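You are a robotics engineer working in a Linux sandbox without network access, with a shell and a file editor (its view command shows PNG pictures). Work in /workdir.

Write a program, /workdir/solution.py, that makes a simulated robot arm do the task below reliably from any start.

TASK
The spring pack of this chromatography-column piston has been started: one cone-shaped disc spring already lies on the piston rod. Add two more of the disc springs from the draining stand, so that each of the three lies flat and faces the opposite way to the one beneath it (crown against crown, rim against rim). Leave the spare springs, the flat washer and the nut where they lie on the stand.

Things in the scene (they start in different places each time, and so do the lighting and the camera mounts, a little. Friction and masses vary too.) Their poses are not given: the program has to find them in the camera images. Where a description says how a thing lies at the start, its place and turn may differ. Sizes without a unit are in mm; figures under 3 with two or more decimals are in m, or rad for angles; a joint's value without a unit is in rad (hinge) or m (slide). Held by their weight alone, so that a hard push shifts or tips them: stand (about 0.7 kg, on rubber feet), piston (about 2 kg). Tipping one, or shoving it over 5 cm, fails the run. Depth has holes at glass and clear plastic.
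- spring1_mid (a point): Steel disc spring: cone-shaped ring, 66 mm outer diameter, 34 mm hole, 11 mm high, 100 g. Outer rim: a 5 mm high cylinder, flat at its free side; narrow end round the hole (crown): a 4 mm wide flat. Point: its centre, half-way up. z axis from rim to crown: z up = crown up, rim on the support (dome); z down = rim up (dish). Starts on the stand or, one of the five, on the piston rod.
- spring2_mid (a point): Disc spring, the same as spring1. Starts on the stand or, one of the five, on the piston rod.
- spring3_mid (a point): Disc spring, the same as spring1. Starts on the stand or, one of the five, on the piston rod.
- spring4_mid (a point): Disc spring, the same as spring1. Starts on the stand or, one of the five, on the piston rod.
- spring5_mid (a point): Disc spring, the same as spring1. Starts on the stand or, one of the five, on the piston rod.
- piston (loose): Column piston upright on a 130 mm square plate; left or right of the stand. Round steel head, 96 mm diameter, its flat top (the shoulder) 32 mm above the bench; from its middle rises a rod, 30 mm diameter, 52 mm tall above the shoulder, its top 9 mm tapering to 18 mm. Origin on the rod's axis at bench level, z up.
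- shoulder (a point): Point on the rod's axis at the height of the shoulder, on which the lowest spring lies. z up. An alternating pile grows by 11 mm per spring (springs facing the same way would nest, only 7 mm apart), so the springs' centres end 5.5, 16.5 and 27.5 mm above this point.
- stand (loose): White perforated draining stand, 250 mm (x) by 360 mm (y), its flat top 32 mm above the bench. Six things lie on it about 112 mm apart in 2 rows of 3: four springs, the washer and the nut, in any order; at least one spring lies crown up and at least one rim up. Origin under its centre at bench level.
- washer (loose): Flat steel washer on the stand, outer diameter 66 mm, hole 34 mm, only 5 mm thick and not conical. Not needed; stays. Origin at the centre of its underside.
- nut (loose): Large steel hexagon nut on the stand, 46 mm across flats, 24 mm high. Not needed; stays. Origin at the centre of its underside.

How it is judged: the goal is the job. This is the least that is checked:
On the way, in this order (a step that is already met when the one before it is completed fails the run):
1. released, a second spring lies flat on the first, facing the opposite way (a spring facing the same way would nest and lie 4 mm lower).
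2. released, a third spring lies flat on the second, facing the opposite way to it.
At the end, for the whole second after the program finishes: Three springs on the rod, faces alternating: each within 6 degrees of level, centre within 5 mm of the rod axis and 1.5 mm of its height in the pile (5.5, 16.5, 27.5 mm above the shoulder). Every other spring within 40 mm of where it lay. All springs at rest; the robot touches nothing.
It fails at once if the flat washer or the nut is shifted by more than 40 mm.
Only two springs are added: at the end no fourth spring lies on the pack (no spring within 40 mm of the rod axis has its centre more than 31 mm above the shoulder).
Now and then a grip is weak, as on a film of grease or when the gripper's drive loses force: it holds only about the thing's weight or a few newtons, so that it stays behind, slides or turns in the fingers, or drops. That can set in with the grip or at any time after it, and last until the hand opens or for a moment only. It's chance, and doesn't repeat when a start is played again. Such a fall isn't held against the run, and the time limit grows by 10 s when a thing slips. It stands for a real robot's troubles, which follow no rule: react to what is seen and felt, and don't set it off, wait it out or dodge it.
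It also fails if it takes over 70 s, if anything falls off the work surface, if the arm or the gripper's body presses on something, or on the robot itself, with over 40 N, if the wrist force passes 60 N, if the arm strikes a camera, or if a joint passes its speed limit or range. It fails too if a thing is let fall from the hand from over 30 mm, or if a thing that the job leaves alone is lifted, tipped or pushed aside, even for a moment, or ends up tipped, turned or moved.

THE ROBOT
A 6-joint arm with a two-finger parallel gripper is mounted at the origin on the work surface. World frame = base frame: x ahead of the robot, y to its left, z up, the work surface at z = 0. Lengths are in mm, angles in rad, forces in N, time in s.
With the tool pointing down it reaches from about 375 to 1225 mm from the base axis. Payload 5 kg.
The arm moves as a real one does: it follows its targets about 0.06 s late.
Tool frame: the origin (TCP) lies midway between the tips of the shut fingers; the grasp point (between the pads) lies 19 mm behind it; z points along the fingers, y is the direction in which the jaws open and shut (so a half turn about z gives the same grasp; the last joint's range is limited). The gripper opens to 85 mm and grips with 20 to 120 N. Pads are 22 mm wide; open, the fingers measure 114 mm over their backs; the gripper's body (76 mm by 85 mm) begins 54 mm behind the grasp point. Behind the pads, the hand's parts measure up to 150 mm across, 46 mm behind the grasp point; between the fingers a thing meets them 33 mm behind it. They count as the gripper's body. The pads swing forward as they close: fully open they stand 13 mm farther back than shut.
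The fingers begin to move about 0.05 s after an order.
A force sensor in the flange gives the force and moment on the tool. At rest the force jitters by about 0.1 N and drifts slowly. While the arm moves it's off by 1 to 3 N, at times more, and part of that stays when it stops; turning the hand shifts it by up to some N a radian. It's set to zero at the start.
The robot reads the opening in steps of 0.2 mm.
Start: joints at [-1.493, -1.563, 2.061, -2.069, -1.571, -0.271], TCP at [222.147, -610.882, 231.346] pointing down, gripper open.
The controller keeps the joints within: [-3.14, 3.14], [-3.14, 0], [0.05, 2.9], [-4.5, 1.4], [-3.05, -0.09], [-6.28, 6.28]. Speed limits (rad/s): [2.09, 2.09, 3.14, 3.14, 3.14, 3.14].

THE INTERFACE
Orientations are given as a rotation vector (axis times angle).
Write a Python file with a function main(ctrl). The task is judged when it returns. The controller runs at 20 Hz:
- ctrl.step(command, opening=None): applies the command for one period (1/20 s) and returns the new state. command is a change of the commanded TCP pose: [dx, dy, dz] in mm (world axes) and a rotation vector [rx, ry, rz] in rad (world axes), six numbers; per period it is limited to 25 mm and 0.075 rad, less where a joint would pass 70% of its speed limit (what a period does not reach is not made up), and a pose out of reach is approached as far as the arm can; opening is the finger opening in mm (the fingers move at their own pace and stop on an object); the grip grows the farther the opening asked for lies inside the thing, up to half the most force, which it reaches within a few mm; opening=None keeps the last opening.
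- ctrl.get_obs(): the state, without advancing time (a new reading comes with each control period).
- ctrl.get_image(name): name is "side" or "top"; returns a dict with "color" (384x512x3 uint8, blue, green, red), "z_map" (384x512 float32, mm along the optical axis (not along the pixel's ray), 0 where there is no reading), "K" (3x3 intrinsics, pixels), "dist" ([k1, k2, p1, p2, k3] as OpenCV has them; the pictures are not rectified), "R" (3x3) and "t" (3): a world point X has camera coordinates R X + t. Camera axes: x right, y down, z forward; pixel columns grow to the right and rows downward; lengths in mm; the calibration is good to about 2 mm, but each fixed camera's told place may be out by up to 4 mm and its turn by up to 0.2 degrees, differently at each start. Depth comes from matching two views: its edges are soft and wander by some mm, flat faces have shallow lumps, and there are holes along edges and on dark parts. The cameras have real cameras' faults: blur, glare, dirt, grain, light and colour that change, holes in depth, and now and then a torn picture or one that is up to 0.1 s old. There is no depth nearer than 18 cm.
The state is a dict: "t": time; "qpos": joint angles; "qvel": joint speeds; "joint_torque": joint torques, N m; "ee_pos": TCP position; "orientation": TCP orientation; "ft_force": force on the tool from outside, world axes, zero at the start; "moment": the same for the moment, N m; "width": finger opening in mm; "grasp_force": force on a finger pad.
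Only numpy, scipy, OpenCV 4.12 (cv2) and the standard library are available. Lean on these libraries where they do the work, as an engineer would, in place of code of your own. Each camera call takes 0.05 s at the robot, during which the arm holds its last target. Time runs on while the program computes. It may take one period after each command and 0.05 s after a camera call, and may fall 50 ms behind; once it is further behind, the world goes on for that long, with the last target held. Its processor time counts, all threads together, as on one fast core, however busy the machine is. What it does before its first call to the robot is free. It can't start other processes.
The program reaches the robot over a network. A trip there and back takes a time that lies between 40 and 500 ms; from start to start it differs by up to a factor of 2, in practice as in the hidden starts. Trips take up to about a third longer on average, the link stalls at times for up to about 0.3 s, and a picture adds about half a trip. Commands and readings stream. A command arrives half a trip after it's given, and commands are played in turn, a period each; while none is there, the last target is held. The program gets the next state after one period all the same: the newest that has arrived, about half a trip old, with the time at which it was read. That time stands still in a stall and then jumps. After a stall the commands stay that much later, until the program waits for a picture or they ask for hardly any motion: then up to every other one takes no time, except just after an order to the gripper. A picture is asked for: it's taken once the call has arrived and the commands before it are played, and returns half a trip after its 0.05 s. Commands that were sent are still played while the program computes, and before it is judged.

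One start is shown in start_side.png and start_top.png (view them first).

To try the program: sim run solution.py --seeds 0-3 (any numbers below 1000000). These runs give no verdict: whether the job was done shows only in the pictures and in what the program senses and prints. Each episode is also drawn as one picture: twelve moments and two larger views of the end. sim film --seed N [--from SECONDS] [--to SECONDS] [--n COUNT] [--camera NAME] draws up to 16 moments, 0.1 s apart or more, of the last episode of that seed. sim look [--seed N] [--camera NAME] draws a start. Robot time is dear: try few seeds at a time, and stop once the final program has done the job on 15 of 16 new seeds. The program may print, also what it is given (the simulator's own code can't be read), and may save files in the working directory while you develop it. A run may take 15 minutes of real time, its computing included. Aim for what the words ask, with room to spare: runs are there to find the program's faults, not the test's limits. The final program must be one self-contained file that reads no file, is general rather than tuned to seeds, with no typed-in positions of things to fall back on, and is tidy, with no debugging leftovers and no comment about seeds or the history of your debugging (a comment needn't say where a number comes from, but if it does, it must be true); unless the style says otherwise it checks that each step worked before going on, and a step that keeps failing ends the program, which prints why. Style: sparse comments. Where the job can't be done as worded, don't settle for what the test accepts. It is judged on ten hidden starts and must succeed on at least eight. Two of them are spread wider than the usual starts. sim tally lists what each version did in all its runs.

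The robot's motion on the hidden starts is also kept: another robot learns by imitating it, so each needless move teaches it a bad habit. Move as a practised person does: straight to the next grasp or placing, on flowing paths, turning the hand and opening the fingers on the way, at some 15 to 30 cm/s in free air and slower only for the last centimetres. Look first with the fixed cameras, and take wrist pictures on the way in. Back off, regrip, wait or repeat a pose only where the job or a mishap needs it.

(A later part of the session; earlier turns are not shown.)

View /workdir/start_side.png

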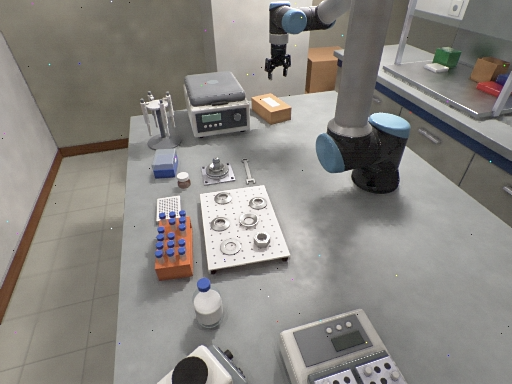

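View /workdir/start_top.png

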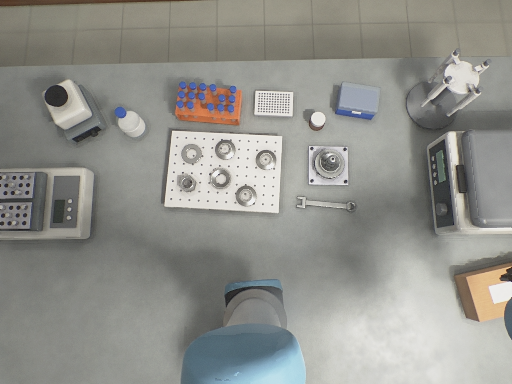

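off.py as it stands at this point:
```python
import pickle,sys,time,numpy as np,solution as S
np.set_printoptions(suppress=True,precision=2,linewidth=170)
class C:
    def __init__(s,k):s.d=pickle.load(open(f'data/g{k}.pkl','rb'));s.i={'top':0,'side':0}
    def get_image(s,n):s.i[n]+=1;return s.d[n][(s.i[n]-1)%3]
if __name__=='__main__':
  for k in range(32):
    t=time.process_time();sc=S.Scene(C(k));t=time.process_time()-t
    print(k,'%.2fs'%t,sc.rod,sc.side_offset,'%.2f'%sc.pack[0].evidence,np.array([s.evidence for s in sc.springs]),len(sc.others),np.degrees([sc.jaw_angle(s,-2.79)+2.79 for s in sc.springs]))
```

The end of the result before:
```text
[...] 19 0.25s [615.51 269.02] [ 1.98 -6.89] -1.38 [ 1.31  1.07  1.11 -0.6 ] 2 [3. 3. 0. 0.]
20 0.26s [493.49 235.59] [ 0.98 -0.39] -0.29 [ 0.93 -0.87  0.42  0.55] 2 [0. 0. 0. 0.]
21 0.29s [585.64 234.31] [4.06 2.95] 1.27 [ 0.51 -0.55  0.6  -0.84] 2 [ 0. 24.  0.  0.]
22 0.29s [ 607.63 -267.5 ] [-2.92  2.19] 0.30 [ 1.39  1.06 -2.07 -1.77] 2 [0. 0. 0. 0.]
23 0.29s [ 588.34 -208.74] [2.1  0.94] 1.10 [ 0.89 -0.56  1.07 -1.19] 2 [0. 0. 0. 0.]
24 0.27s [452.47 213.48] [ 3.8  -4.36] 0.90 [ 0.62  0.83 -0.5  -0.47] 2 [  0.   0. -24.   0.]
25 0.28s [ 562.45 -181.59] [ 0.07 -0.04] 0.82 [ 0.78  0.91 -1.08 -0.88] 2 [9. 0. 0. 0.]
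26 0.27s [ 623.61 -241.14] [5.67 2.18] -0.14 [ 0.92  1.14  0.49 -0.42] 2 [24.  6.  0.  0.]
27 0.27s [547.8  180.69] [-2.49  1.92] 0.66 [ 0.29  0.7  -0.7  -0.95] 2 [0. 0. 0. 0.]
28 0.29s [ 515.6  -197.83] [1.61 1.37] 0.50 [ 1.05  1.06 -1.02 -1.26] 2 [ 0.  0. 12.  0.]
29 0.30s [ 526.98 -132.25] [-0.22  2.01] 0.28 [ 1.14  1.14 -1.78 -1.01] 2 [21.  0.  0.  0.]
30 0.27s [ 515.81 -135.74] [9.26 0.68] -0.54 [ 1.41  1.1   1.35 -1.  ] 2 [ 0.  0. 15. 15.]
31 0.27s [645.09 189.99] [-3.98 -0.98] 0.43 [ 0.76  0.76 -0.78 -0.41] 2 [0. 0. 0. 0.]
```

```bash
cd /workdir; cat > wrap.py <<'E'

import pickle as _pk, os as _os
_main = main
class _Proxy:
    def __init__(s,c): s.c=c;s.log=[];s.ims=[];s.p=c.get_obs()['ee_pos'].copy();s.op=None;s.hook=globals().get('_hook')
    def get_obs(s): return s.c.get_obs()
    def get_image(s,n):
        im=s.c.get_image(n);s.ims.append((n,im));return im
    def step(s,cmd,opening=None):
        if opening is not None:s.op=opening
        s.p=s.p+cmd[:3]
        if s.hook: opening=s.hook(s)
        o=s.c.step(cmd,opening);s.log.append((s.p,s.op,cmd,o));return o
def main(ctrl):
    p=_Proxy(ctrl)
    try:_main(p)
    finally:
        key='%d'%(int(p.ims[0][1]['t'][0]*1000)%100000)
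        print('LOG',key,'t=%.1f'%ctrl.get_obs()['t'])
        _pk.dump((p.log,p.ims,[ctrl.get_image(n) for n in('top','side')]),open(f'/workdir/logs/{key}.pkl','wb'))
E
mkdir -p logs; cat > pl.py <<'E'
import pickle,numpy as np,sys
np.set_printoptions(suppress=True,precision=1,linewidth=170,floatmode='fixed')
L=pickle.load(open(f'logs/{sys.argv[1]}.pkl','rb'))[0];a,b=map(float,sys.argv[2:4])
for p,op,c,o in L:
    if a<=o['t']<=b:print('%.2f'%o['t'],p,'%.1f'%op,'v%3.0f'%(20*np.linalg.norm(c[:3])),'z%.1f'%o['ee_pos'][2],np.array([-o['moment'][1]/.28,o['moment'][0]/.28,o['ft_force'][2]]),'w%.1f g%.1f'%(o['width'],o['grasp_force']))
E
cat solution.py wrap.py > dev.py; sim run dev.py --seeds 0-1
```

```text
seed 0: ran (15.37 s, 0.3 s of it while the program computed)
  peaks (forces smoothed over 0.04 s; joint_speed as a share of its limit): {'wrist_N': 17.31, 'joint_speed': 0.32}
  printed:
    DBG [ 552.22494991 -172.26356962] [-1.43784658  2.1747996 ] [-0.34  0.59  0.59  0.32 -0.29]
    DBG shift [-1.66473581  0.20053803] jaw [-0.93978962 -0.34175352] touch -0.23549800006038168
    spring 2 lies on the pack, crown up
    DBG shift [0. 0.] jaw [-0.93978962 -0.34175352] touch 27.567937944869513
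    spring 3 lies on the pack, rim up
    LOG 97996 t=13.7
seed 1: ran (18.81 s, 0.28 s of it while the program computed)
  peaks (forces smoothed over 0.04 s; joint_speed as a share of its limit): {'wrist_N': 11.49, 'joint_speed': 0.29}
  printed:
    DBG [510.81592817 211.87208347] [3.84968596 0.78794538] [-0.38  1.02  0.87  0.67 -0.82]
    DBG shift [0. 0.] jaw [-0.93979679 -0.3417338 ] touch None
    spring 2 lies on the pack, crown up
    DBG shift [0. 0.] jaw [-0.93979679 -0.3417338 ] touch -0.20737793625084322
    spring 3 lies on the pack, rim up
    LOG 19302 t=17.2
seed 0 drawn, picture: /workdir/pics/film_35_0.png
seed 1 drawn, picture: /workdir/pics/film_35_1.png
2 run
```

```bash
cd /workdir; python3 pl.py 97996 4 14; echo; python3 pl.py 19302 7 10.5
```

View /workdir/pics/film_35_1.png

```text
4.02 [472.2  22.7  96.8] 82.0 v227 z105.2 [-0.0 -0.0  0.8] w82.1 g0.0
4.07 [475.5  31.2  91.9] 82.0 v207 z102.5 [0.0 0.1 1.7] w82.1 g0.0
4.12 [478.3  38.2  85.6] 82.0 v196 z99.7 [0.2 0.3 0.5] w82.1 g0.0
4.17 [480.4  43.7  77.9] 82.0 v194 z96.0 [0.2 0.3 0.6] w82.1 g0.0
4.22 [482.0  47.6  68.7] 82.0 v203 z91.0 [0.2 0.3 1.7] w82.1 g0.0
4.27 [482.8  49.8  58.3] 82.0 v213 z84.6 [0.2 0.3 1.3] w82.1 g0.0
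4.32 [483.1  50.4  48.4] 82.0 v198 z76.6 [0.1 0.4 0.9] w82.1 g0.0
4.37 [483.1  50.5  40.3] 82.0 v162 z67.2 [ 0.1  0.3 -0.1] w82.1 g0.0
4.42 [483.1  50.5  34.1] 82.0 v125 z57.1 [0.1 0.3 0.2] w82.1 g0.0
4.47 [483.1  50.5  29.7] 82.0 v 88 z47.5 [ 0.1  0.2 -1.7] w82.1 g0.0
4.52 [483.1  50.5  26.9] 82.0 v 56 z39.5 [-0.1  0.0 -1.4] w82.1 g0.0
4.57 [483.1  50.5  24.7] 82.0 v 44 z33.5 [ 0.0 -0.0 -1.4] w82.1 g0.0
4.62 [483.1  50.5  23.3] 82.0 v 28 z29.2 [-0.1  0.1 -0.7] w82.1 g0.0
4.67 [483.1  50.5  22.5] 82.0 v 16 z26.3 [-0.0  0.1 -0.9] w82.1 g0.0
4.72 [483.1  50.5  23.2] 79.4 v 14 z24.4 [0.0 0.0 0.1] w82.1 g0.0
4.77 [483.1  50.5  24.1] 76.9 v 19 z23.1 [ 0.1 -0.0 -0.3] w82.1 g0.0
4.82 [483.1  50.5  25.0] 74.3 v 18 z22.6 [-0.0 -0.0 -0.9] w81.5 g0.0
4.87 [483.1  50.5  25.9] 71.8 v 17 z23.2 [-0.0 -0.0 -0.3] w79.0 g0.0
4.92 [483.1  50.5  26.7] 69.2 v 16 z24.1 [-0.0 -0.0 -0.2] w76.3 g0.0
4.97 [483.1  50.5  27.4] 66.6 v 15 z25.1 [-0.0  0.1 -0.2] w73.8 g0.0
5.02 [483.1  50.5  28.2] 64.1 v 14 z26.0 [ 0.0  0.0 -0.5] w71.3 g0.0
5.07 [483.1  50.5  28.4] 61.5 v  6 z26.8 [-1.3 -0.7 -0.3] w68.8 g0.6
5.12 [483.1  50.5  28.4] 61.5 v  0 z27.6 [-0.1  0.0 -0.4] w66.1 g0.1
5.17 [483.1  50.5  28.4] 61.5 v  0 z28.1 [ 0.0  0.0 -1.7] w63.7 g17.2
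5.22 [483.1  50.5  29.4] 61.5 v 19 z28.5 [-0.7  0.2  1.7] w62.3 g47.5
5.27 [483.1  50.5  32.2] 61.5 v 55 z28.6 [ 0.5 -0.1  0.8] w62.3 g47.8
5.32 [483.1  50.5  36.8] 61.5 v 93 z28.8 [-0.1  0.0 -2.1] w62.3 g47.8
5.37 [483.1  50.5  43.3] 61.5 v130 z29.9 [-0.1  0.0 -2.0] w62.3 g47.8
5.42 [483.1  50.5  51.7] 61.5 v167 z32.9 [-0.0  0.0 -3.4] w62.3 g47.8
5.47 [483.2  50.2  61.9] 61.5 v204 z37.7 [ 0.0  0.1 -2.3] w62.3 g47.8
5.52 [483.7  48.6  72.3] 61.5 v212 z44.4 [-0.1  0.0 -1.1] w62.3 g47.8
5.57 [484.7  45.3  81.2] 61.5 v191 z53.0 [-0.0  0.1 -1.5] w62.3 g47.8
5.62 [486.2  40.4  88.4] 61.5 v178 z63.0 [-0.1  0.3 -1.4] w62.3 g47.8
5.67 [488.3  33.8  94.0] 61.5 v176 z73.1 [0.0 0.5 0.2] w62.3 g47.8
5.72 [490.8  25.6  97.8] 61.5 v188 z82.0 [-0.0  0.4  0.4] w62.3 g47.8
5.77 [493.8  15.9  99.9] 61.5 v209 z89.2 [-0.1  0.5 -0.2] w62.3 g47.8
5.82 [497.3   4.5 100.4] 61.5 v239 z94.6 [-0.1  0.5  0.1] w62.3 g47.8
5.87 [501.4  -8.5 100.4] 61.5 v273 z98.2 [-0.0  0.5 -0.1] w62.3 g47.8
5.92 [505.5 -21.8 100.4] 61.5 v279 z100.1 [-0.1  0.4  0.5] w62.3 g47.8
5.97 [509.6 -35.2 100.4] 61.5 v279 z100.6 [-0.1  0.5  1.1] w62.3 g47.8
6.02 [513.7 -48.5 100.4] 61.5 v279 z100.6 [-0.1  0.2 -0.3] w62.3 g47.8
6.07 [517.8 -61.8 100.4] 61.5 v279 z100.5 [ 0.1  0.1 -0.4] w62.3 g47.8
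6.12 [521.9 -75.1 100.4] 61.5 v279 z100.5 [ 0.0  0.1 -1.0] w62.3 g47.8
6.17 [526.1 -88.4 100.4] 61.5 v279 z100.4 [ 0.1  0.1 -0.1] w62.3 g47.8
6.22 [ 530.2 -101.7  100.4] 61.5 v279 z100.4 [ 0.0  0.1 -0.3] w62.3 g47.8
6.27 [ 534.3 -115.0  100.4] 61.5 v279 z100.4 [-0.0  0.1 -1.0] w62.3 g47.8
6.32 [ 538.4 -128.2  100.4] 61.5 v276 z100.4 [0.0 0.1 0.1] w62.3 g47.8
6.37 [ 542.0 -139.9  100.4] 61.5 v246 z100.4 [ 0.0  0.1 -1.5] w62.3 g47.8
6.42 [ 545.1 -149.9  100.4] 61.5 v209 z100.4 [-0.1  0.1 -2.2] w62.3 g47.8
6.47 [ 547.6 -158.1  100.4] 61.5 v171 z100.4 [ 0.1 -0.2 -1.2] w62.3 g47.8
6.52 [ 549.6 -164.4   99.5] 61.5 v134 z100.4 [ 0.2 -0.4 -2.0] w62.3 g47.8
6.57 [ 550.9 -168.6   96.9] 61.5 v102 z100.4 [ 0.1 -0.4 -1.6] w62.3 g47.8
6.62 [ 551.6 -171.0   92.5] 61.5 v100 z100.2 [ 0.1 -0.4 -0.7] w62.3 g47.8
6.67 [ 551.8 -171.6   87.6] 61.5 v 99 z99.0 [ 0.2 -0.5 -0.4] w62.3 g47.8
6.72 [ 551.8 -171.6   84.4] 61.5 v 64 z96.2 [ 0.2 -0.4  0.6] w62.3 g47.8
6.77 [ 551.8 -171.6   82.2] 61.5 v 45 z92.0 [ 0.2 -0.4 -1.0] w62.3 g47.8
6.82 [ 551.8 -171.6   79.9] 61.5 v 45 z87.5 [-0.0 -0.2 -2.0] w62.3 g47.8
6.87 [ 551.8 -171.6   77.7] 61.5 v 45 z84.1 [-0.1  0.1 -0.8] w62.3 g47.8
6.92 [ 551.8 -171.6   75.4] 61.5 v 45 z81.6 [-0.0  0.0 -0.4] w62.3 g47.8
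6.97 [ 551.8 -171.6   73.5] 61.5 v 39 z79.4 [-0.0 -0.0 -0.8] w62.3 g47.8
7.02 [ 551.8 -171.6   72.0] 61.5 v 29 z77.2 [ 0.0 -0.0 -0.9] w62.3 g47.8
7.07 [ 551.8 -171.6   71.0] 61.5 v 21 z75.1 [ 0.0  0.1 -0.8] w62.3 g47.8
7.12 [ 551.8 -171.6   70.2] 61.5 v 15 z73.2 [-0.0  0.0 -0.8] w62.3 g47.8
7.17 [ 551.8 -171.6   69.6] 61.5 v 12 z71.8 [ 0.0  0.1 -0.2] w62.3 g47.8
7.22 [ 551.8 -171.6   69.0] 61.5 v 12 z70.7 [-0.0  0.1 -1.3] w62.3 g47.8
7.27 [ 551.8 -171.6   68.4] 61.5 v 12 z70.0 [-0.0  0.1 -1.3] w62.3 g47.8
7.32 [ 551.8 -171.6   67.8] 61.5 v 12 z69.4 [ 0.0 -0.0 -1.1] w62.3 g47.8
7.37 [ 551.8 -171.6   67.2] 61.5 v 12 z68.9 [ 0.0  0.0 -1.0] w62.3 g47.8
7.42 [ 551.8 -171.6   66.6] 61.5 v 12 z68.3 [ 0.0 -0.1 -1.0] w62.3 g47.8
7.47 [ 551.8 -171.6   66.0] 61.5 v 12 z67.7 [ 0.0  0.0 -1.2] w62.3 g47.8
7.52 [ 551.8 -171.6   65.4] 61.5 v 12 z67.1 [-0.0 -0.0 -1.0] w62.3 g47.8
7.57 [ 551.8 -171.6   64.8] 61.5 v 12 z66.5 [-0.3  0.0 -0.7] w62.3 g47.8
7.62 [ 551.8 -171.6   64.0] 61.5 v 17 z65.9 [-2.9 -0.3  1.8] w62.3 g48.1
7.67 [ 551.4 -171.6   63.7] 61.5 v  9 z65.3 [-6.9 -0.5  5.5] w62.3 g48.6
7.72 [ 551.1 -171.6   63.4] 61.5 v  9 z64.6 [-4.4 -0.6 -0.3] w62.3 g47.9
7.77 [ 550.7 -171.6   63.1] 61.5 v  9 z63.8 [-3.0 -0.7 -0.8] w62.3 g47.9
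7.82 [ 550.4 -171.6   62.8] 61.5 v  9 z63.5 [-0.9 -0.1 -1.0] w62.3 g47.8
7.87 [ 550.4 -171.6   61.1] 61.5 v 34 z63.2 [ 0.1  0.1 -0.8] w62.3 g47.8
7.92 [ 550.4 -171.6   58.8] 61.5 v 45 z63.0 [ 0.1  0.1 -0.7] w62.3 g47.8
7.97 [ 550.4 -171.6   56.6] 61.5 v 45 z62.3 [-0.1  0.0 -0.3] w62.3 g47.8
8.02 [ 550.4 -171.6   54.3] 61.5 v 45 z60.8 [ 0.0  0.0 -0.6] w62.3 g47.8
8.07 [ 550.4 -171.6   52.1] 61.5 v 45 z58.6 [ 0.0  0.0 -0.9] w62.3 g47.8
8.12 [ 550.4 -171.6   49.8] 61.5 v 45 z56.3 [ 0.0  0.0 -0.6] w62.3 g47.8
8.17 [ 550.4 -171.6   47.6] 61.5 v 45 z54.0 [ 0.0  0.1 -0.8] w62.3 g47.8
8.22 [ 550.4 -171.6   45.3] 61.5 v 45 z51.7 [-0.0  0.0 -0.6] w62.3 g47.8
8.27 [ 550.4 -171.6   43.4] 61.5 v 38 z49.5 [-0.0 -0.0 -1.0] w62.3 g47.8
8.32 [ 550.4 -171.6   42.2] 61.5 v 26 z47.2 [ 0.0 -0.0 -0.6] w62.3 g47.8
8.37 [ 550.4 -171.6   41.3] 61.5 v 17 z45.0 [ 0.0  0.0 -1.3] w62.3 g47.8
8.42 [ 550.4 -171.6   40.7] 61.5 v 12 z43.2 [-0.0  0.1 -1.0] w62.3 g47.8
8.47 [ 550.4 -171.6   40.3] 61.5 v  8 z42.0 [-0.0  0.0 -1.2] w62.3 g47.8
8.52 [ 550.4 -171.6   40.0] 61.5 v  5 z41.1 [ 0.0  0.0 -1.2] w62.3 g47.8
8.57 [ 550.4 -171.6   39.8] 61.5 v  5 z40.5 [-0.0  0.1 -1.2] w62.3 g47.8
8.62 [ 550.4 -171.6   39.5] 61.5 v  5 z40.2 [ 0.1 -0.1 -1.2] w62.3 g47.8
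8.67 [ 550.4 -171.6   39.3] 61.5 v  5 z39.9 [-0.0  0.0 -1.2] w62.3 g47.8
8.72 [ 550.4 -171.6   39.0] 61.5 v  5 z39.7 [-0.0 -0.0 -0.7] w62.3 g47.8
8.77 [ 550.4 -171.6   38.8] 61.5 v  5 z39.4 [ 0.0  0.0 -1.1] w62.3 g47.8
8.82 [ 550.4 -171.6   38.5] 61.5 v  5 z39.3 [-1.4  0.9  5.4] w62.3 g48.6
8.87 [ 550.1 -171.4   38.3] 61.5 v  9 z39.2 [-2.2  1.1  9.3] w62.3 g49.0
8.92 [ 550.1 -171.4   38.3] 82.0 v  0 z39.1 [-3.0  1.7 13.7] w62.3 g49.4
8.97 [ 550.1 -171.4   38.3] 82.0 v  0 z39.1 [-3.9  1.8 17.4] w62.3 g49.9
9.02 [ 550.1 -171.4   38.3] 82.0 v  0 z39.0 [ 0.4 -0.5  2.8] w62.8 g33.2
9.07 [ 550.1 -171.4   38.3] 82.0 v  0 z38.6 [-0.1  0.0 -0.1] w69.3 g0.0
9.12 [ 550.1 -171.4   39.2] 82.0 v 19 z38.4 [-0.1  0.0 -0.1] w76.1 g0.0
9.17 [ 550.1 -171.4   42.0] 82.0 v 55 z38.3 [0.0 0.0 0.1] w81.5 g0.0
9.22 [ 550.1 -171.4   46.6] 82.0 v 92 z38.5 [-0.1 -0.0 -0.5] w81.9 g0.0
9.27 [ 550.1 -171.4   53.0] 82.0 v129 z39.8 [ 0.0  0.0 -0.6] w82.1 g0.0
9.32 [ 550.1 -171.4   61.3] 82.0 v166 z42.7 [ 0.0  0.0 -1.5] w82.1 g0.0
9.37 [ 550.1 -171.4   70.9] 82.0 v192 z47.5 [-0.0  0.0 -1.4] w82.1 g0.0
9.42 [ 550.3 -170.3   79.0] 82.0 v163 z54.1 [-0.0 -0.0 -0.5] w82.1 g0.0
9.47 [ 550.8 -167.5   85.0] 82.0 v133 z62.6 [-0.0 -0.0 -0.8] w82.1 g0.0
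9.52 [ 551.5 -163.1   89.2] 82.0 v123 z71.7 [ 0.0 -0.2 -0.3] w82.1 g0.0
9.57 [ 552.6 -156.6   91.7] 82.0 v140 z79.7 [-0.1 -0.4  0.9] w82.1 g0.0
9.62 [ 554.0 -148.2   92.4] 82.0 v172 z85.7 [ 0.1 -0.4  1.3] w82.1 g0.0
9.67 [ 555.8 -137.9   92.4] 82.0 v209 z89.7 [-0.1 -0.5  1.6] w82.1 g0.0
9.72 [ 557.8 -125.8   92.4] 82.0 v246 z92.0 [ 0.0 -0.5 -0.0] w82.1 g0.0
9.77 [ 560.1 -112.2   92.4] 82.0 v275 z92.7 [-0.1 -0.5  0.4] w82.1 g0.0
9.82 [562.4 -98.5  92.4] 82.0 v278 z92.7 [-0.0 -0.5 -0.9] w82.1 g0.0
9.87 [564.7 -84.8  92.4] 82.0 v278 z92.5 [-0.0 -0.4 -0.5] w82.1 g0.0
9.92 [567.0 -71.1  92.4] 82.0 v278 z92.5 [ 0.1 -0.1 -1.5] w82.1 g0.0
9.97 [569.3 -57.4  92.4] 82.0 v278 z92.4 [ 0.0 -0.1 -1.7] w82.1 g0.0
10.02 [571.6 -43.7  92.4] 82.0 v278 z92.4 [-0.0 -0.1 -1.9] w82.1 g0.0
10.07 [573.9 -30.1  92.4] 82.0 v278 z92.4 [ 0.1 -0.1 -1.5] w82.1 g0.0
10.12 [576.0 -17.5  92.4] 82.0 v255 z92.4 [ 0.1  0.0 -1.9] w82.1 g0.0
10.17 [577.8  -6.5  91.4] 82.0 v223 z92.4 [ 0.1 -0.1 -0.9] w82.1 g0.0
10.22 [579.4   3.0  88.8] 82.0 v199 z92.4 [ 0.1  0.1 -0.1] w82.1 g0.0
10.27 [580.8  10.9  84.5] 82.0 v183 z92.2 [ 0.1  0.2 -0.5] w82.1 g0.0
10.32 [581.8  17.2  78.5] 82.0 v175 z91.0 [0.1 0.2 0.6] w82.1 g0.0
10.37 [582.6  21.8  70.7] 82.0 v181 z88.2 [ 0.1  0.3 -0.1] w82.1 g0.0
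10.42 [583.1  24.6  61.4] 82.0 v195 z83.7 [0.1 0.3 1.6] w82.1 g0.0
10.47 [583.3  25.8  51.6] 82.0 v197 z77.4 [0.2 0.4 0.8] w82.1 g0.0
10.52 [583.3  25.9  43.5] 82.0 v162 z69.5 [0.1 0.4 1.0] w82.1 g0.0
10.57 [583.3  25.9  37.3] 82.0 v125 z60.2 [0.1 0.4 0.7] w82.1 g0.0
10.62 [583.3  25.9  32.9] 82.0 v 88 z50.8 [-0.1  0.3 -0.6] w82.1 g0.0
10.67 [583.3  25.9  30.1] 82.0 v 56 z42.8 [-0.1  0.1  0.6] w82.1 g0.0
10.72 [583.3  25.9  27.9] 82.0 v 44 z36.7 [-0.1 -0.0  0.8] w82.1 g0.0
10.77 [583.3  25.9  26.5] 82.0 v 28 z32.4 [-0.1  0.1 -0.3] w82.1 g0.0
10.82 [583.3  25.9  25.7] 82.0 v 16 z29.6 [ 0.0  0.0 -0.2] w82.1 g0.0
10.87 [583.3  25.9  26.4] 79.4 v 14 z27.6 [-0.1  0.0 -0.2] w82.1 g0.0
10.92 [583.3  25.9  27.3] 76.9 v 19 z26.3 [ 0.0  0.1 -0.4] w82.1 g0.0
10.97 [583.3  25.9  28.2] 74.3 v 18 z25.8 [ 0.1  0.1 -0.9] w81.5 g0.0
11.02 [583.3  25.9  29.1] 71.8 v 17 z26.3 [ 0.1  0.1 -0.5] w79.0 g0.0
11.07 [583.3  25.9  29.9] 69.2 v 16 z27.3 [ 0.1  0.0 -0.6] w76.3 g0.0
11.12 [583.3  25.9  30.6] 66.6 v 15 z28.3 [-0.1 -0.0 -0.6] w73.8 g0.0
11.17 [583.3  25.9  31.4] 64.1 v 14 z29.2 [-0.7 -0.4 -0.9] w71.3 g0.3
11.22 [583.3  25.9  31.6] 61.5 v  6 z30.0 [-0.9 -0.4 -1.2] w68.8 g0.4
11.27 [583.3  25.9  31.6] 61.5 v  0 z30.7 [-0.6 -0.2 -0.1] w66.1 g0.3
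11.32 [583.3  25.9  31.6] 61.5 v  0 z31.4 [ 0.0 -0.2 -0.8] w63.7 g18.7
11.37 [583.3  25.9  32.6] 61.5 v 19 z31.8 [-0.6  0.4  1.6] w62.3 g43.3
11.42 [583.3  25.9  35.3] 61.5 v 54 z31.8 [0.4 0.2 0.9] w62.3 g43.7
11.47 [583.3  25.9  39.8] 61.5 v 91 z32.0 [-0.1 -0.1 -2.3] w62.3 g43.6
11.52 [583.3  25.9  46.2] 61.5 v128 z33.1 [-0.1 -0.0 -2.6] w62.3 g43.6
11.57 [583.3  25.9  54.4] 61.5 v164 z35.9 [-0.1 -0.0 -2.4] w62.3 g43.6
11.62 [583.3  25.7  64.4] 61.5 v200 z40.7 [-0.0  0.1 -2.0] w62.3 g43.6
11.67 [583.0  24.2  74.8] 61.5 v210 z47.3 [-0.0  0.0 -1.6] w62.3 g43.6
11.72 [582.5  21.0  83.7] 61.5 v189 z55.7 [ 0.1 -0.0 -1.6] w62.3 g43.6
11.77 [581.7  16.1  91.0] 61.5 v176 z65.6 [ 0.1  0.3 -1.4] w62.3 g43.6
11.82 [580.6   9.6  96.7] 61.5 v174 z75.7 [ 0.2  0.4 -0.1] w62.3 g43.6
11.87 [579.2   1.3 100.7] 61.5 v186 z84.6 [ 0.1  0.4 -0.4] w62.3 g43.6
11.92 [577.6  -8.4 103.0] 61.5 v203 z91.8 [0.1 0.5 0.7] w62.3 g43.6
11.97 [575.7 -20.0 103.6] 61.5 v235 z97.3 [ 0.1  0.4 -1.0] w62.3 g43.6
12.02 [573.5 -33.2 103.6] 61.5 v269 z101.1 [ 0.1  0.4 -1.1] w62.3 g43.6
12.07 [571.2 -46.8 103.6] 61.5 v276 z103.2 [ 0.2  0.5 -0.5] w62.3 g43.6
12.12 [568.9 -60.4 103.6] 61.5 v276 z103.9 [ 0.1  0.5 -0.2] w62.3 g43.6
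12.17 [566.7 -74.1 103.6] 61.5 v276 z103.9 [ 0.0  0.2 -2.4] w62.3 g43.6
12.22 [564.4 -87.7 103.6] 61.5 v276 z103.7 [ 0.0  0.1 -0.1] w62.3 g43.6
12.27 [ 562.2 -101.3  103.6] 61.5 v276 z103.6 [ 0.0  0.1 -1.5] w62.3 g43.6
12.32 [ 559.9 -114.9  103.6] 61.5 v276 z103.6 [ 0.1  0.0 -1.4] w62.3 g43.6
12.37 [ 557.7 -128.3  103.6] 61.5 v272 z103.6 [ 0.0  0.0 -2.4] w62.3 g43.6
12.42 [ 555.7 -140.2  103.6] 61.5 v241 z103.6 [ 0.0  0.1 -0.8] w62.3 g43.6
12.47 [ 554.0 -150.3  103.6] 61.5 v204 z103.6 [ 0.0  0.0 -0.3] w62.3 g43.6
12.52 [ 552.6 -158.5  103.6] 61.5 v168 z103.6 [-0.0 -0.3 -1.4] w62.3 g43.6
12.57 [ 551.6 -164.9  102.6] 61.5 v131 z103.6 [ 0.0 -0.4 -0.8] w62.3 g43.6
12.62 [ 550.9 -169.1  100.0] 61.5 v101 z103.6 [-0.1 -0.4  0.0] w62.3 g43.6
12.67 [ 550.5 -171.5   95.6] 61.5 v 99 z103.4 [-0.1 -0.5 -0.9] w62.3 g43.6
12.72 [ 550.4 -172.1   90.8] 61.5 v 98 z102.2 [ 0.0 -0.5 -0.4] w62.3 g43.6
12.77 [ 550.4 -172.1   87.6] 61.5 v 63 z99.3 [ 0.0 -0.5  0.3] w62.3 g43.6
12.82 [ 550.4 -172.1   85.4] 61.5 v 45 z95.1 [-0.0 -0.5 -0.7] w62.3 g43.6
12.87 [ 550.4 -172.1   83.1] 61.5 v 45 z90.6 [-0.1 -0.2 -1.4] w62.3 g43.6
12.92 [ 550.4 -172.1   81.3] 61.5 v 37 z87.3 [-0.1 -0.1 -1.7] w62.3 g43.6
12.97 [ 550.4 -172.1   80.0] 61.5 v 27 z84.9 [ 0.0 -0.1 -0.1] w62.3 g43.6
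13.02 [ 550.4 -172.1   79.0] 61.5 v 19 z82.8 [-0.4  0.6  1.9] w62.3 g43.8
13.07 [ 550.4 -172.1   78.3] 61.5 v 14 z81.2 [-0.8  0.3  6.2] w62.3 g43.7
13.12 [ 550.4 -172.1   78.3] 82.0 v  0 z80.1 [ 0.5 -5.0  4.4] w62.3 g43.8
13.17 [ 550.4 -172.1   78.3] 82.0 v  0 z79.4 [ 0.3 -5.8  5.3] w62.3 g43.8
13.22 [ 550.4 -172.1   78.3] 82.0 v  0 z78.9 [ 0.8 -6.2  4.3] w62.8 g29.1
13.27 [ 550.4 -172.1   78.3] 82.0 v  0 z78.5 [-0.0  0.0 -0.3] w69.3 g0.0
13.32 [ 550.4 -172.1   79.2] 82.0 v 17 z78.3 [-0.1  0.0 -0.1] w76.0 g0.0
13.37 [ 550.4 -172.1   81.5] 82.0 v 47 z78.3 [-0.1 -0.0  0.2] w81.5 g0.0
13.42 [ 550.4 -172.1   85.5] 82.0 v 80 z78.5 [-0.1  0.1 -0.3] w81.9 g0.0
13.47 [ 550.4 -172.1   91.1] 82.0 v112 z79.6 [-0.1  0.0 -0.5] w82.1 g0.0
13.52 [ 550.4 -172.1   96.8] 82.0 v112 z82.1 [-0.0  0.0 -1.0] w82.1 g0.0
13.57 [ 550.4 -172.1  100.8] 82.0 v 80 z86.3 [-0.0 -0.0 -1.5] w82.1 g0.0
13.62 [ 550.4 -172.1  103.1] 82.0 v 47 z91.7 [ 0.0  0.0 -1.7] w82.1 g0.0
13.67 [ 550.4 -172.1  104.0] 82.0 v 17 z97.0 [0.1 0.0 0.4] w82.1 g0.0

7.00 [512.0 212.1  67.8] 61.5 v 12 z69.0 [-0.0  0.1 -0.5] w63.2 g28.3
7.05 [512.0 212.1  67.2] 61.5 v 12 z68.5 [ 0.1  0.0 -1.0] w63.2 g28.3
7.10 [512.0 212.1  66.6] 61.5 v 12 z67.9 [-0.0  0.1 -0.7] w63.2 g28.3
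7.15 [512.0 212.1  66.0] 61.5 v 12 z67.3 [ 0.0 -0.0 -0.5] w63.2 g28.3
7.20 [512.0 212.1  65.4] 61.5 v 12 z66.7 [ 0.1 -0.0 -0.9] w63.2 g28.3
7.25 [512.0 212.1  64.8] 61.5 v 12 z66.1 [-0.0  0.0 -0.8] w63.2 g28.3
7.30 [512.0 212.1  64.0] 61.5 v 17 z65.5 [ 0.0 -0.1 -1.0] w63.2 g28.3
7.35 [512.0 212.1  62.8] 61.5 v 24 z64.9 [ 0.1  0.0 -0.3] w63.2 g28.3
7.40 [512.0 212.1  61.1] 61.5 v 34 z64.1 [-0.0  0.0 -0.3] w63.2 g28.3
7.45 [512.0 212.1  58.8] 61.5 v 45 z62.9 [0.1 0.0 0.1] w63.2 g28.3
7.50 [512.0 212.1  56.6] 61.5 v 45 z61.4 [0.0 0.0 0.5] w63.2 g28.3
7.54 [512.0 212.1  54.3] 61.5 v 45 z59.7 [ 0.1  0.0 -0.4] w63.2 g28.3
7.60 [512.0 212.1  52.1] 61.5 v 45 z57.0 [ 0.0 -0.0 -0.9] w63.2 g28.3
7.65 [512.0 212.1  49.8] 61.5 v 45 z54.7 [ 0.0 -0.0 -0.5] w63.2 g28.3
7.70 [512.0 212.1  47.6] 61.5 v 45 z52.5 [-0.0  0.0 -0.3] w63.2 g28.3
7.75 [512.0 212.1  45.3] 61.5 v 45 z50.2 [-0.0  0.0  0.3] w63.2 g28.3
7.80 [512.0 212.1  43.4] 61.5 v 38 z48.0 [ 0.1 -0.0  0.4] w63.2 g28.3
7.85 [512.0 212.1  42.2] 61.5 v 26 z45.7 [ 0.0  0.0 -1.0] w63.2 g28.3
7.90 [512.0 212.1  41.3] 61.5 v 17 z43.8 [-0.0 -0.0 -0.9] w63.2 g28.3
7.95 [512.0 212.1  40.7] 61.5 v 12 z42.3 [ 0.1 -0.0 -0.6] w63.2 g28.3
8.00 [512.0 212.1  40.3] 61.5 v  8 z41.3 [ 0.0 -0.0 -0.3] w63.2 g28.3
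8.05 [512.0 212.1  40.0] 61.5 v  5 z40.7 [ 0.0 -0.0 -0.9] w63.2 g28.3
8.10 [512.0 212.1  39.8] 61.5 v  5 z40.3 [ 0.0 -0.0 -0.3] w63.2 g28.3
8.15 [512.0 212.1  39.5] 61.5 v  5 z40.0 [ 0.0  0.0 -0.3] w63.2 g28.3
8.19 [512.0 212.1  39.3] 61.5 v  5 z39.8 [ 0.1 -0.0 -0.6] w63.2 g28.3
8.24 [512.0 212.1  39.0] 61.5 v  5 z39.5 [-0.0 -0.0 -0.6] w63.2 g28.3
8.30 [512.0 212.1  38.8] 61.5 v  5 z39.2 [ 0.0  0.0 -0.2] w63.2 g28.3
8.35 [512.0 212.1  38.5] 61.5 v  5 z39.0 [-0.1  0.3  1.0] w63.2 g28.4
8.40 [512.0 212.1  38.3] 61.5 v  5 z38.8 [ 0.1 -0.0  2.2] w63.2 g28.2
8.45 [512.0 212.1  38.0] 61.5 v  5 z38.6 [ 0.0 -0.0  1.7] w63.2 g28.2
8.50 [512.0 212.1  37.8] 61.5 v  5 z38.4 [-0.1 -0.0  2.3] w63.2 g28.3
8.55 [512.0 212.1  37.5] 61.5 v  5 z38.2 [-0.0 -0.0  2.7] w63.2 g28.3
8.60 [512.0 212.1  37.3] 61.5 v  5 z37.9 [0.0 0.0 2.6] w63.4 g28.2
8.65 [512.0 212.1  37.2] 61.5 v  1 z37.7 [0.0 0.0 2.8] w63.4 g28.3
8.70 [512.0 212.1  37.2] 61.5 v  0 z37.5 [-0.3 -0.0  3.9] w63.4 g28.4
8.75 [512.0 212.1  37.2] 61.5 v  0 z37.4 [-0.8 -0.1  5.0] w63.4 g28.4
8.79 [512.0 212.1  37.2] 61.5 v  0 z37.4 [-0.9 -0.1  4.9] w63.4 g28.3
8.85 [512.0 212.1  37.2] 61.5 v  0 z37.4 [-0.8 -0.2  4.5] w63.4 g28.3
8.90 [512.0 212.1  37.2] 61.5 v  0 z37.4 [-0.7 -0.2  4.7] w63.4 g28.3
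8.94 [512.0 212.1  37.2] 82.0 v  0 z37.4 [-0.6 -0.2  4.6] w63.4 g28.3
9.00 [512.0 212.1  37.2] 82.0 v  0 z37.4 [-0.6 -0.1  4.5] w63.4 g28.3
9.05 [512.0 212.1  37.2] 82.0 v  0 z37.3 [ 0.0 -0.0  0.4] w68.0 g0.0
9.10 [512.0 212.1  38.2] 82.0 v 19 z37.3 [0.1 0.0 0.3] w74.9 g0.0
9.15 [512.0 212.1  40.9] 82.0 v 54 z37.3 [-0.0 -0.1  0.2] w81.2 g0.0
9.20 [512.0 212.1  45.4] 82.0 v 90 z38.1 [ 0.1 -0.0 -0.4] w81.9 g0.0
9.25 [512.0 212.1  51.7] 82.0 v127 z40.4 [ 0.0 -0.0 -1.0] w82.1 g0.0
9.30 [512.0 212.1  59.9] 82.0 v163 z44.5 [-0.0  0.0 -1.4] w82.1 g0.0
9.35 [512.0 212.1  69.5] 82.0 v193 z50.4 [ 0.1  0.0 -1.4] w82.1 g0.0
9.40 [511.9 211.3  77.9] 82.0 v168 z58.2 [ 0.1  0.1 -2.4] w82.1 g0.0
9.45 [511.5 208.8  84.2] 82.0 v136 z67.3 [ 0.1  0.2 -0.1] w82.1 g0.0
9.50 [510.9 204.6  88.6] 82.0 v122 z76.0 [0.1 0.5 0.4] w82.1 g0.0
9.55 [510.1 198.6  91.4] 82.0 v134 z83.0 [0.1 0.6 1.7] w82.1 g0.0
9.60 [508.9 190.5  92.4] 82.0 v163 z88.0 [0.1 0.6 1.7] w82.1 g0.0
9.65 [507.5 180.7  92.4] 82.0 v200 z91.1 [0.1 0.7 1.2] w82.1 g0.0
9.70 [505.8 169.0  92.4] 82.0 v236 z92.4 [0.0 0.7 1.5] w82.1 g0.0
9.74 [503.9 155.6  92.4] 82.0 v269 z92.7 [0.1 0.8 1.0] w82.1 g0.0
9.80 [502.0 142.0  92.4] 82.0 v275 z92.6 [0.0 0.6 2.5] w82.1 g0.0
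9.85 [500.1 128.4  92.4] 82.0 v275 z92.5 [0.1 0.3 1.0] w82.1 g0.0
9.90 [498.1 114.7  92.4] 82.0 v275 z92.4 [-0.0  0.1 -0.2] w82.1 g0.0
9.95 [496.2 101.1  92.4] 82.0 v275 z92.4 [ 0.0  0.0 -0.9] w82.1 g0.0
10.00 [494.2  87.5  92.4] 82.0 v275 z92.4 [-0.0  0.0 -0.2] w82.1 g0.0
10.05 [492.3  73.8  92.4] 82.0 v275 z92.4 [-0.0  0.1  1.5] w82.1 g0.0
10.10 [490.4  60.2  92.4] 82.0 v275 z92.4 [0.0 0.1 0.0] w82.1 g0.0
10.15 [488.4  46.6  92.4] 82.0 v275 z92.4 [0.0 0.1 2.0] w82.1 g0.0
10.20 [486.5  32.9  92.4] 82.0 v275 z92.4 [0.0 0.1 1.8] w82.1 g0.0
10.25 [484.5  19.3  92.4] 82.0 v275 z92.4 [0.0 0.1 1.3] w82.1 g0.0
10.30 [482.6   5.7  92.4] 82.0 v275 z92.4 [0.1 0.1 0.3] w82.1 g0.0
10.35 [480.6  -8.0  92.4] 82.0 v275 z92.4 [-0.0  0.1  0.7] w82.1 g0.0
10.40 [478.7 -21.6  92.4] 82.0 v275 z92.4 [ 0.0  0.1 -0.6] w82.1 g0.0
10.45 [476.8 -35.2  92.4] 82.0 v275 z92.4 [-0.0  0.1  2.1] w82.1 g0.0
10.50 [474.8 -48.9  92.4] 82.0 v275 z92.4 [-0.0  0.1 -0.8] w82.1 g0.0
```

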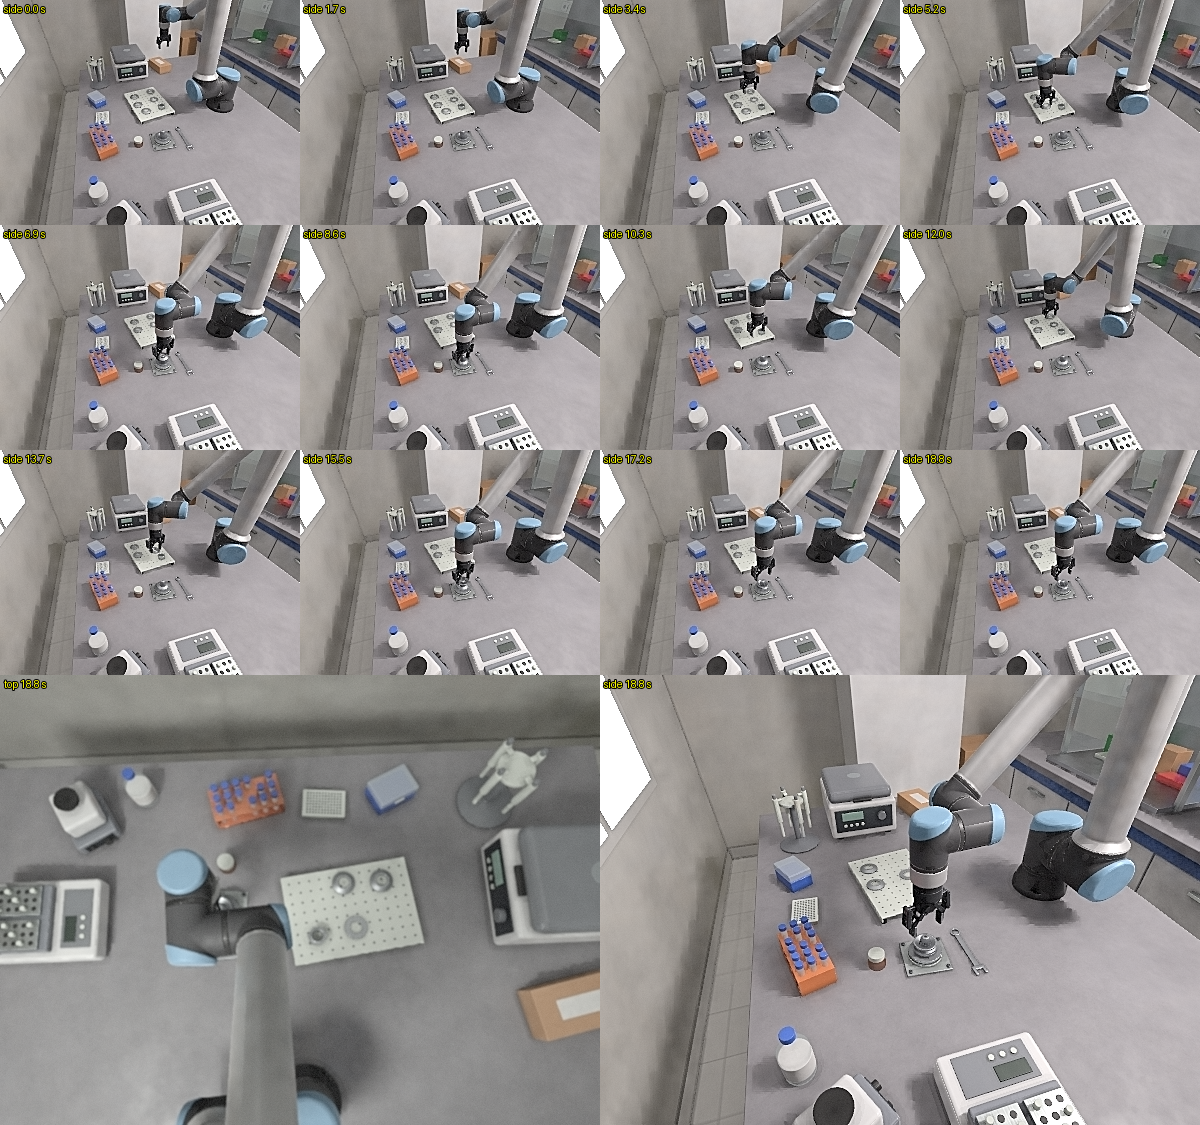

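```bash
cd /workdir; python3 pl.py 19302 4 17 | awk 'NR%12==0'; cat > t6.py <<'E'
from off import *
import cv2
from scipy import ndimage
rows=[];tiles=[]
for k in range(32):
    sc=S.Scene(C(k));V=sc.first;R=[]
    for s in sc.springs:
        xy,_=S.peak(sc.first_rings,S.distance_from(s.xy)<15)
        w=np.where(S.distance_from(xy)<5,(sc.first_rings-.6*_).clip(0),0);c=np.array([(w*S.GX).sum(),(w*S.GY).sum()])/w.sum()
        e,pl=S.read_spring(V,xy,32)
        R.append((s.face,*(c-pl[0]),*(pl[1]-pl[0]-sc.side_offset),k))
        if max(np.abs(R[-1][1:5]))>3.5 and len(tiles)<24:
            a=np.arange(48,-48,-.4)
            ims=[]
            for v,p in zip(V,pl):
                im=cv2.cvtColor(cv2.normalize(v.sample(p[0]+a[:,None],p[1]+a,37.5),None,0,255,cv2.NORM_MINMAX).astype(np.uint8),cv2.COLOR_GRAY2BGR)
                for r,z in((33,43 if s.face<0 else 37),(17,32 if s.face<0 else 43)):
                    q=v.on_plane(v.project(np.r_[p,z]),37.5)-p
                    for an in np.linspace(0,6.28,24):cv2.circle(im,(int(120+(-q[1]+r*np.cos(an))/.4),int(120+(-q[0]+r*np.sin(an))/.4)),1,(0,0,255))
                ims.append(im)
            im=np.hstack(ims);cv2.putText(im,str(np.array(R[-1])),(2,12),0,.45,(0,255,0));tiles.append(im)
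    rows+=R
rows=np.array(rows)
for f in(1,-1):
    r=rows[rows[:,0]==f][:,1:5];print(f,r.mean(0),r.std(0),np.abs(r).max(0))
tiles+=[tiles[0]*0]*(-len(tiles)%4)
cv2.imwrite('z.png',np.vstack([np.hstack(tiles[i:i+4]) for i in range(0,len(tiles),4)]))
E
OMP_NUM_THREADS=1 python3 t6.py
```

View /workdir/z.png

```text
4.54 [538.4 -45.2  27.4] 66.6 v 15 z25.5 [ 0.1  0.0 -0.1] w72.2 g0.0
5.15 [537.9 -40.0  80.8] 61.5 v189 z59.4 [ 0.0 -0.4 -1.1] w62.3 g45.1
5.75 [523.7  98.4 100.4] 61.5 v278 z100.4 [ 0.0 -0.0 -1.8] w62.3 g45.1
6.35 [512.0 212.1  87.6] 61.5 v 99 z97.2 [ 0.0  0.7 -0.1] w62.3 g45.1
6.95 [512.0 212.1  68.4] 61.5 v 12 z69.6 [ 0.0  0.0 -0.6] w63.2 g28.3
7.54 [512.0 212.1  54.3] 61.5 v 45 z59.7 [ 0.1  0.0 -0.4] w63.2 g28.3
8.15 [512.0 212.1  39.5] 61.5 v  5 z40.0 [ 0.0  0.0 -0.3] w63.2 g28.3
8.75 [512.0 212.1  37.2] 61.5 v  0 z37.4 [-0.8 -0.1  5.0] w63.4 g28.4
9.35 [512.0 212.1  69.5] 82.0 v193 z50.4 [ 0.1  0.0 -1.4] w82.1 g0.0
9.95 [496.2 101.1  92.4] 82.0 v275 z92.4 [ 0.0  0.0 -0.9] w82.1 g0.0
10.55 [472.9 -62.5  92.4] 82.0 v275 z92.4 [ 0.0  0.1 -1.0] w82.1 g0.0
11.15 [ 449.7 -225.2   92.3] 82.0 v257 z92.4 [ 0.0  0.1 -0.6] w82.1 g0.0
11.74 [ 443.6 -268.1   27.9] 82.0 v 44 z34.3 [ 0.0 -0.0 -0.7] w82.1 g0.0
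12.35 [ 443.6 -268.1   32.6] 61.5 v 19 z31.7 [-0.4  0.8  4.8] w62.5 g48.8
12.95 [ 450.4 -220.2  103.6] 61.5 v242 z100.5 [ 0.0 -0.6  1.5] w62.3 g50.2
13.55 [474.0 -54.3 103.6] 61.5 v280 z103.6 [0.0 0.1 0.1] w62.3 g50.2
14.15 [497.7 111.7 103.6] 61.5 v280 z103.6 [ 0.1  0.0 -0.3] w62.3 g50.2
14.75 [512.0 212.1  87.6] 61.5 v 64 z96.7 [ 0.1  0.7 -0.8] w62.3 g50.2
15.35 [512.0 212.1  74.7] 61.5 v 12 z75.9 [ 0.1  0.0 -0.8] w62.3 g50.2
15.95 [512.0 212.1  56.4] 61.5 v 27 z60.1 [-0.0 -0.0 -0.8] w62.3 g50.2
16.55 [512.0 212.1  52.7] 82.0 v  0 z53.3 [-2.0 -0.2 12.7] w62.3 g51.3
1 [-0.31  0.06  0.19 -0.05] [1.06 0.96 0.73 0.9 ] [3.56 2.18 3.2  2.91]
-1 [-0.99 -0.11 -0.56  0.79] [1.9  2.03 1.15 4.96] [ 6.75  7.64  6.06 33.91]
```

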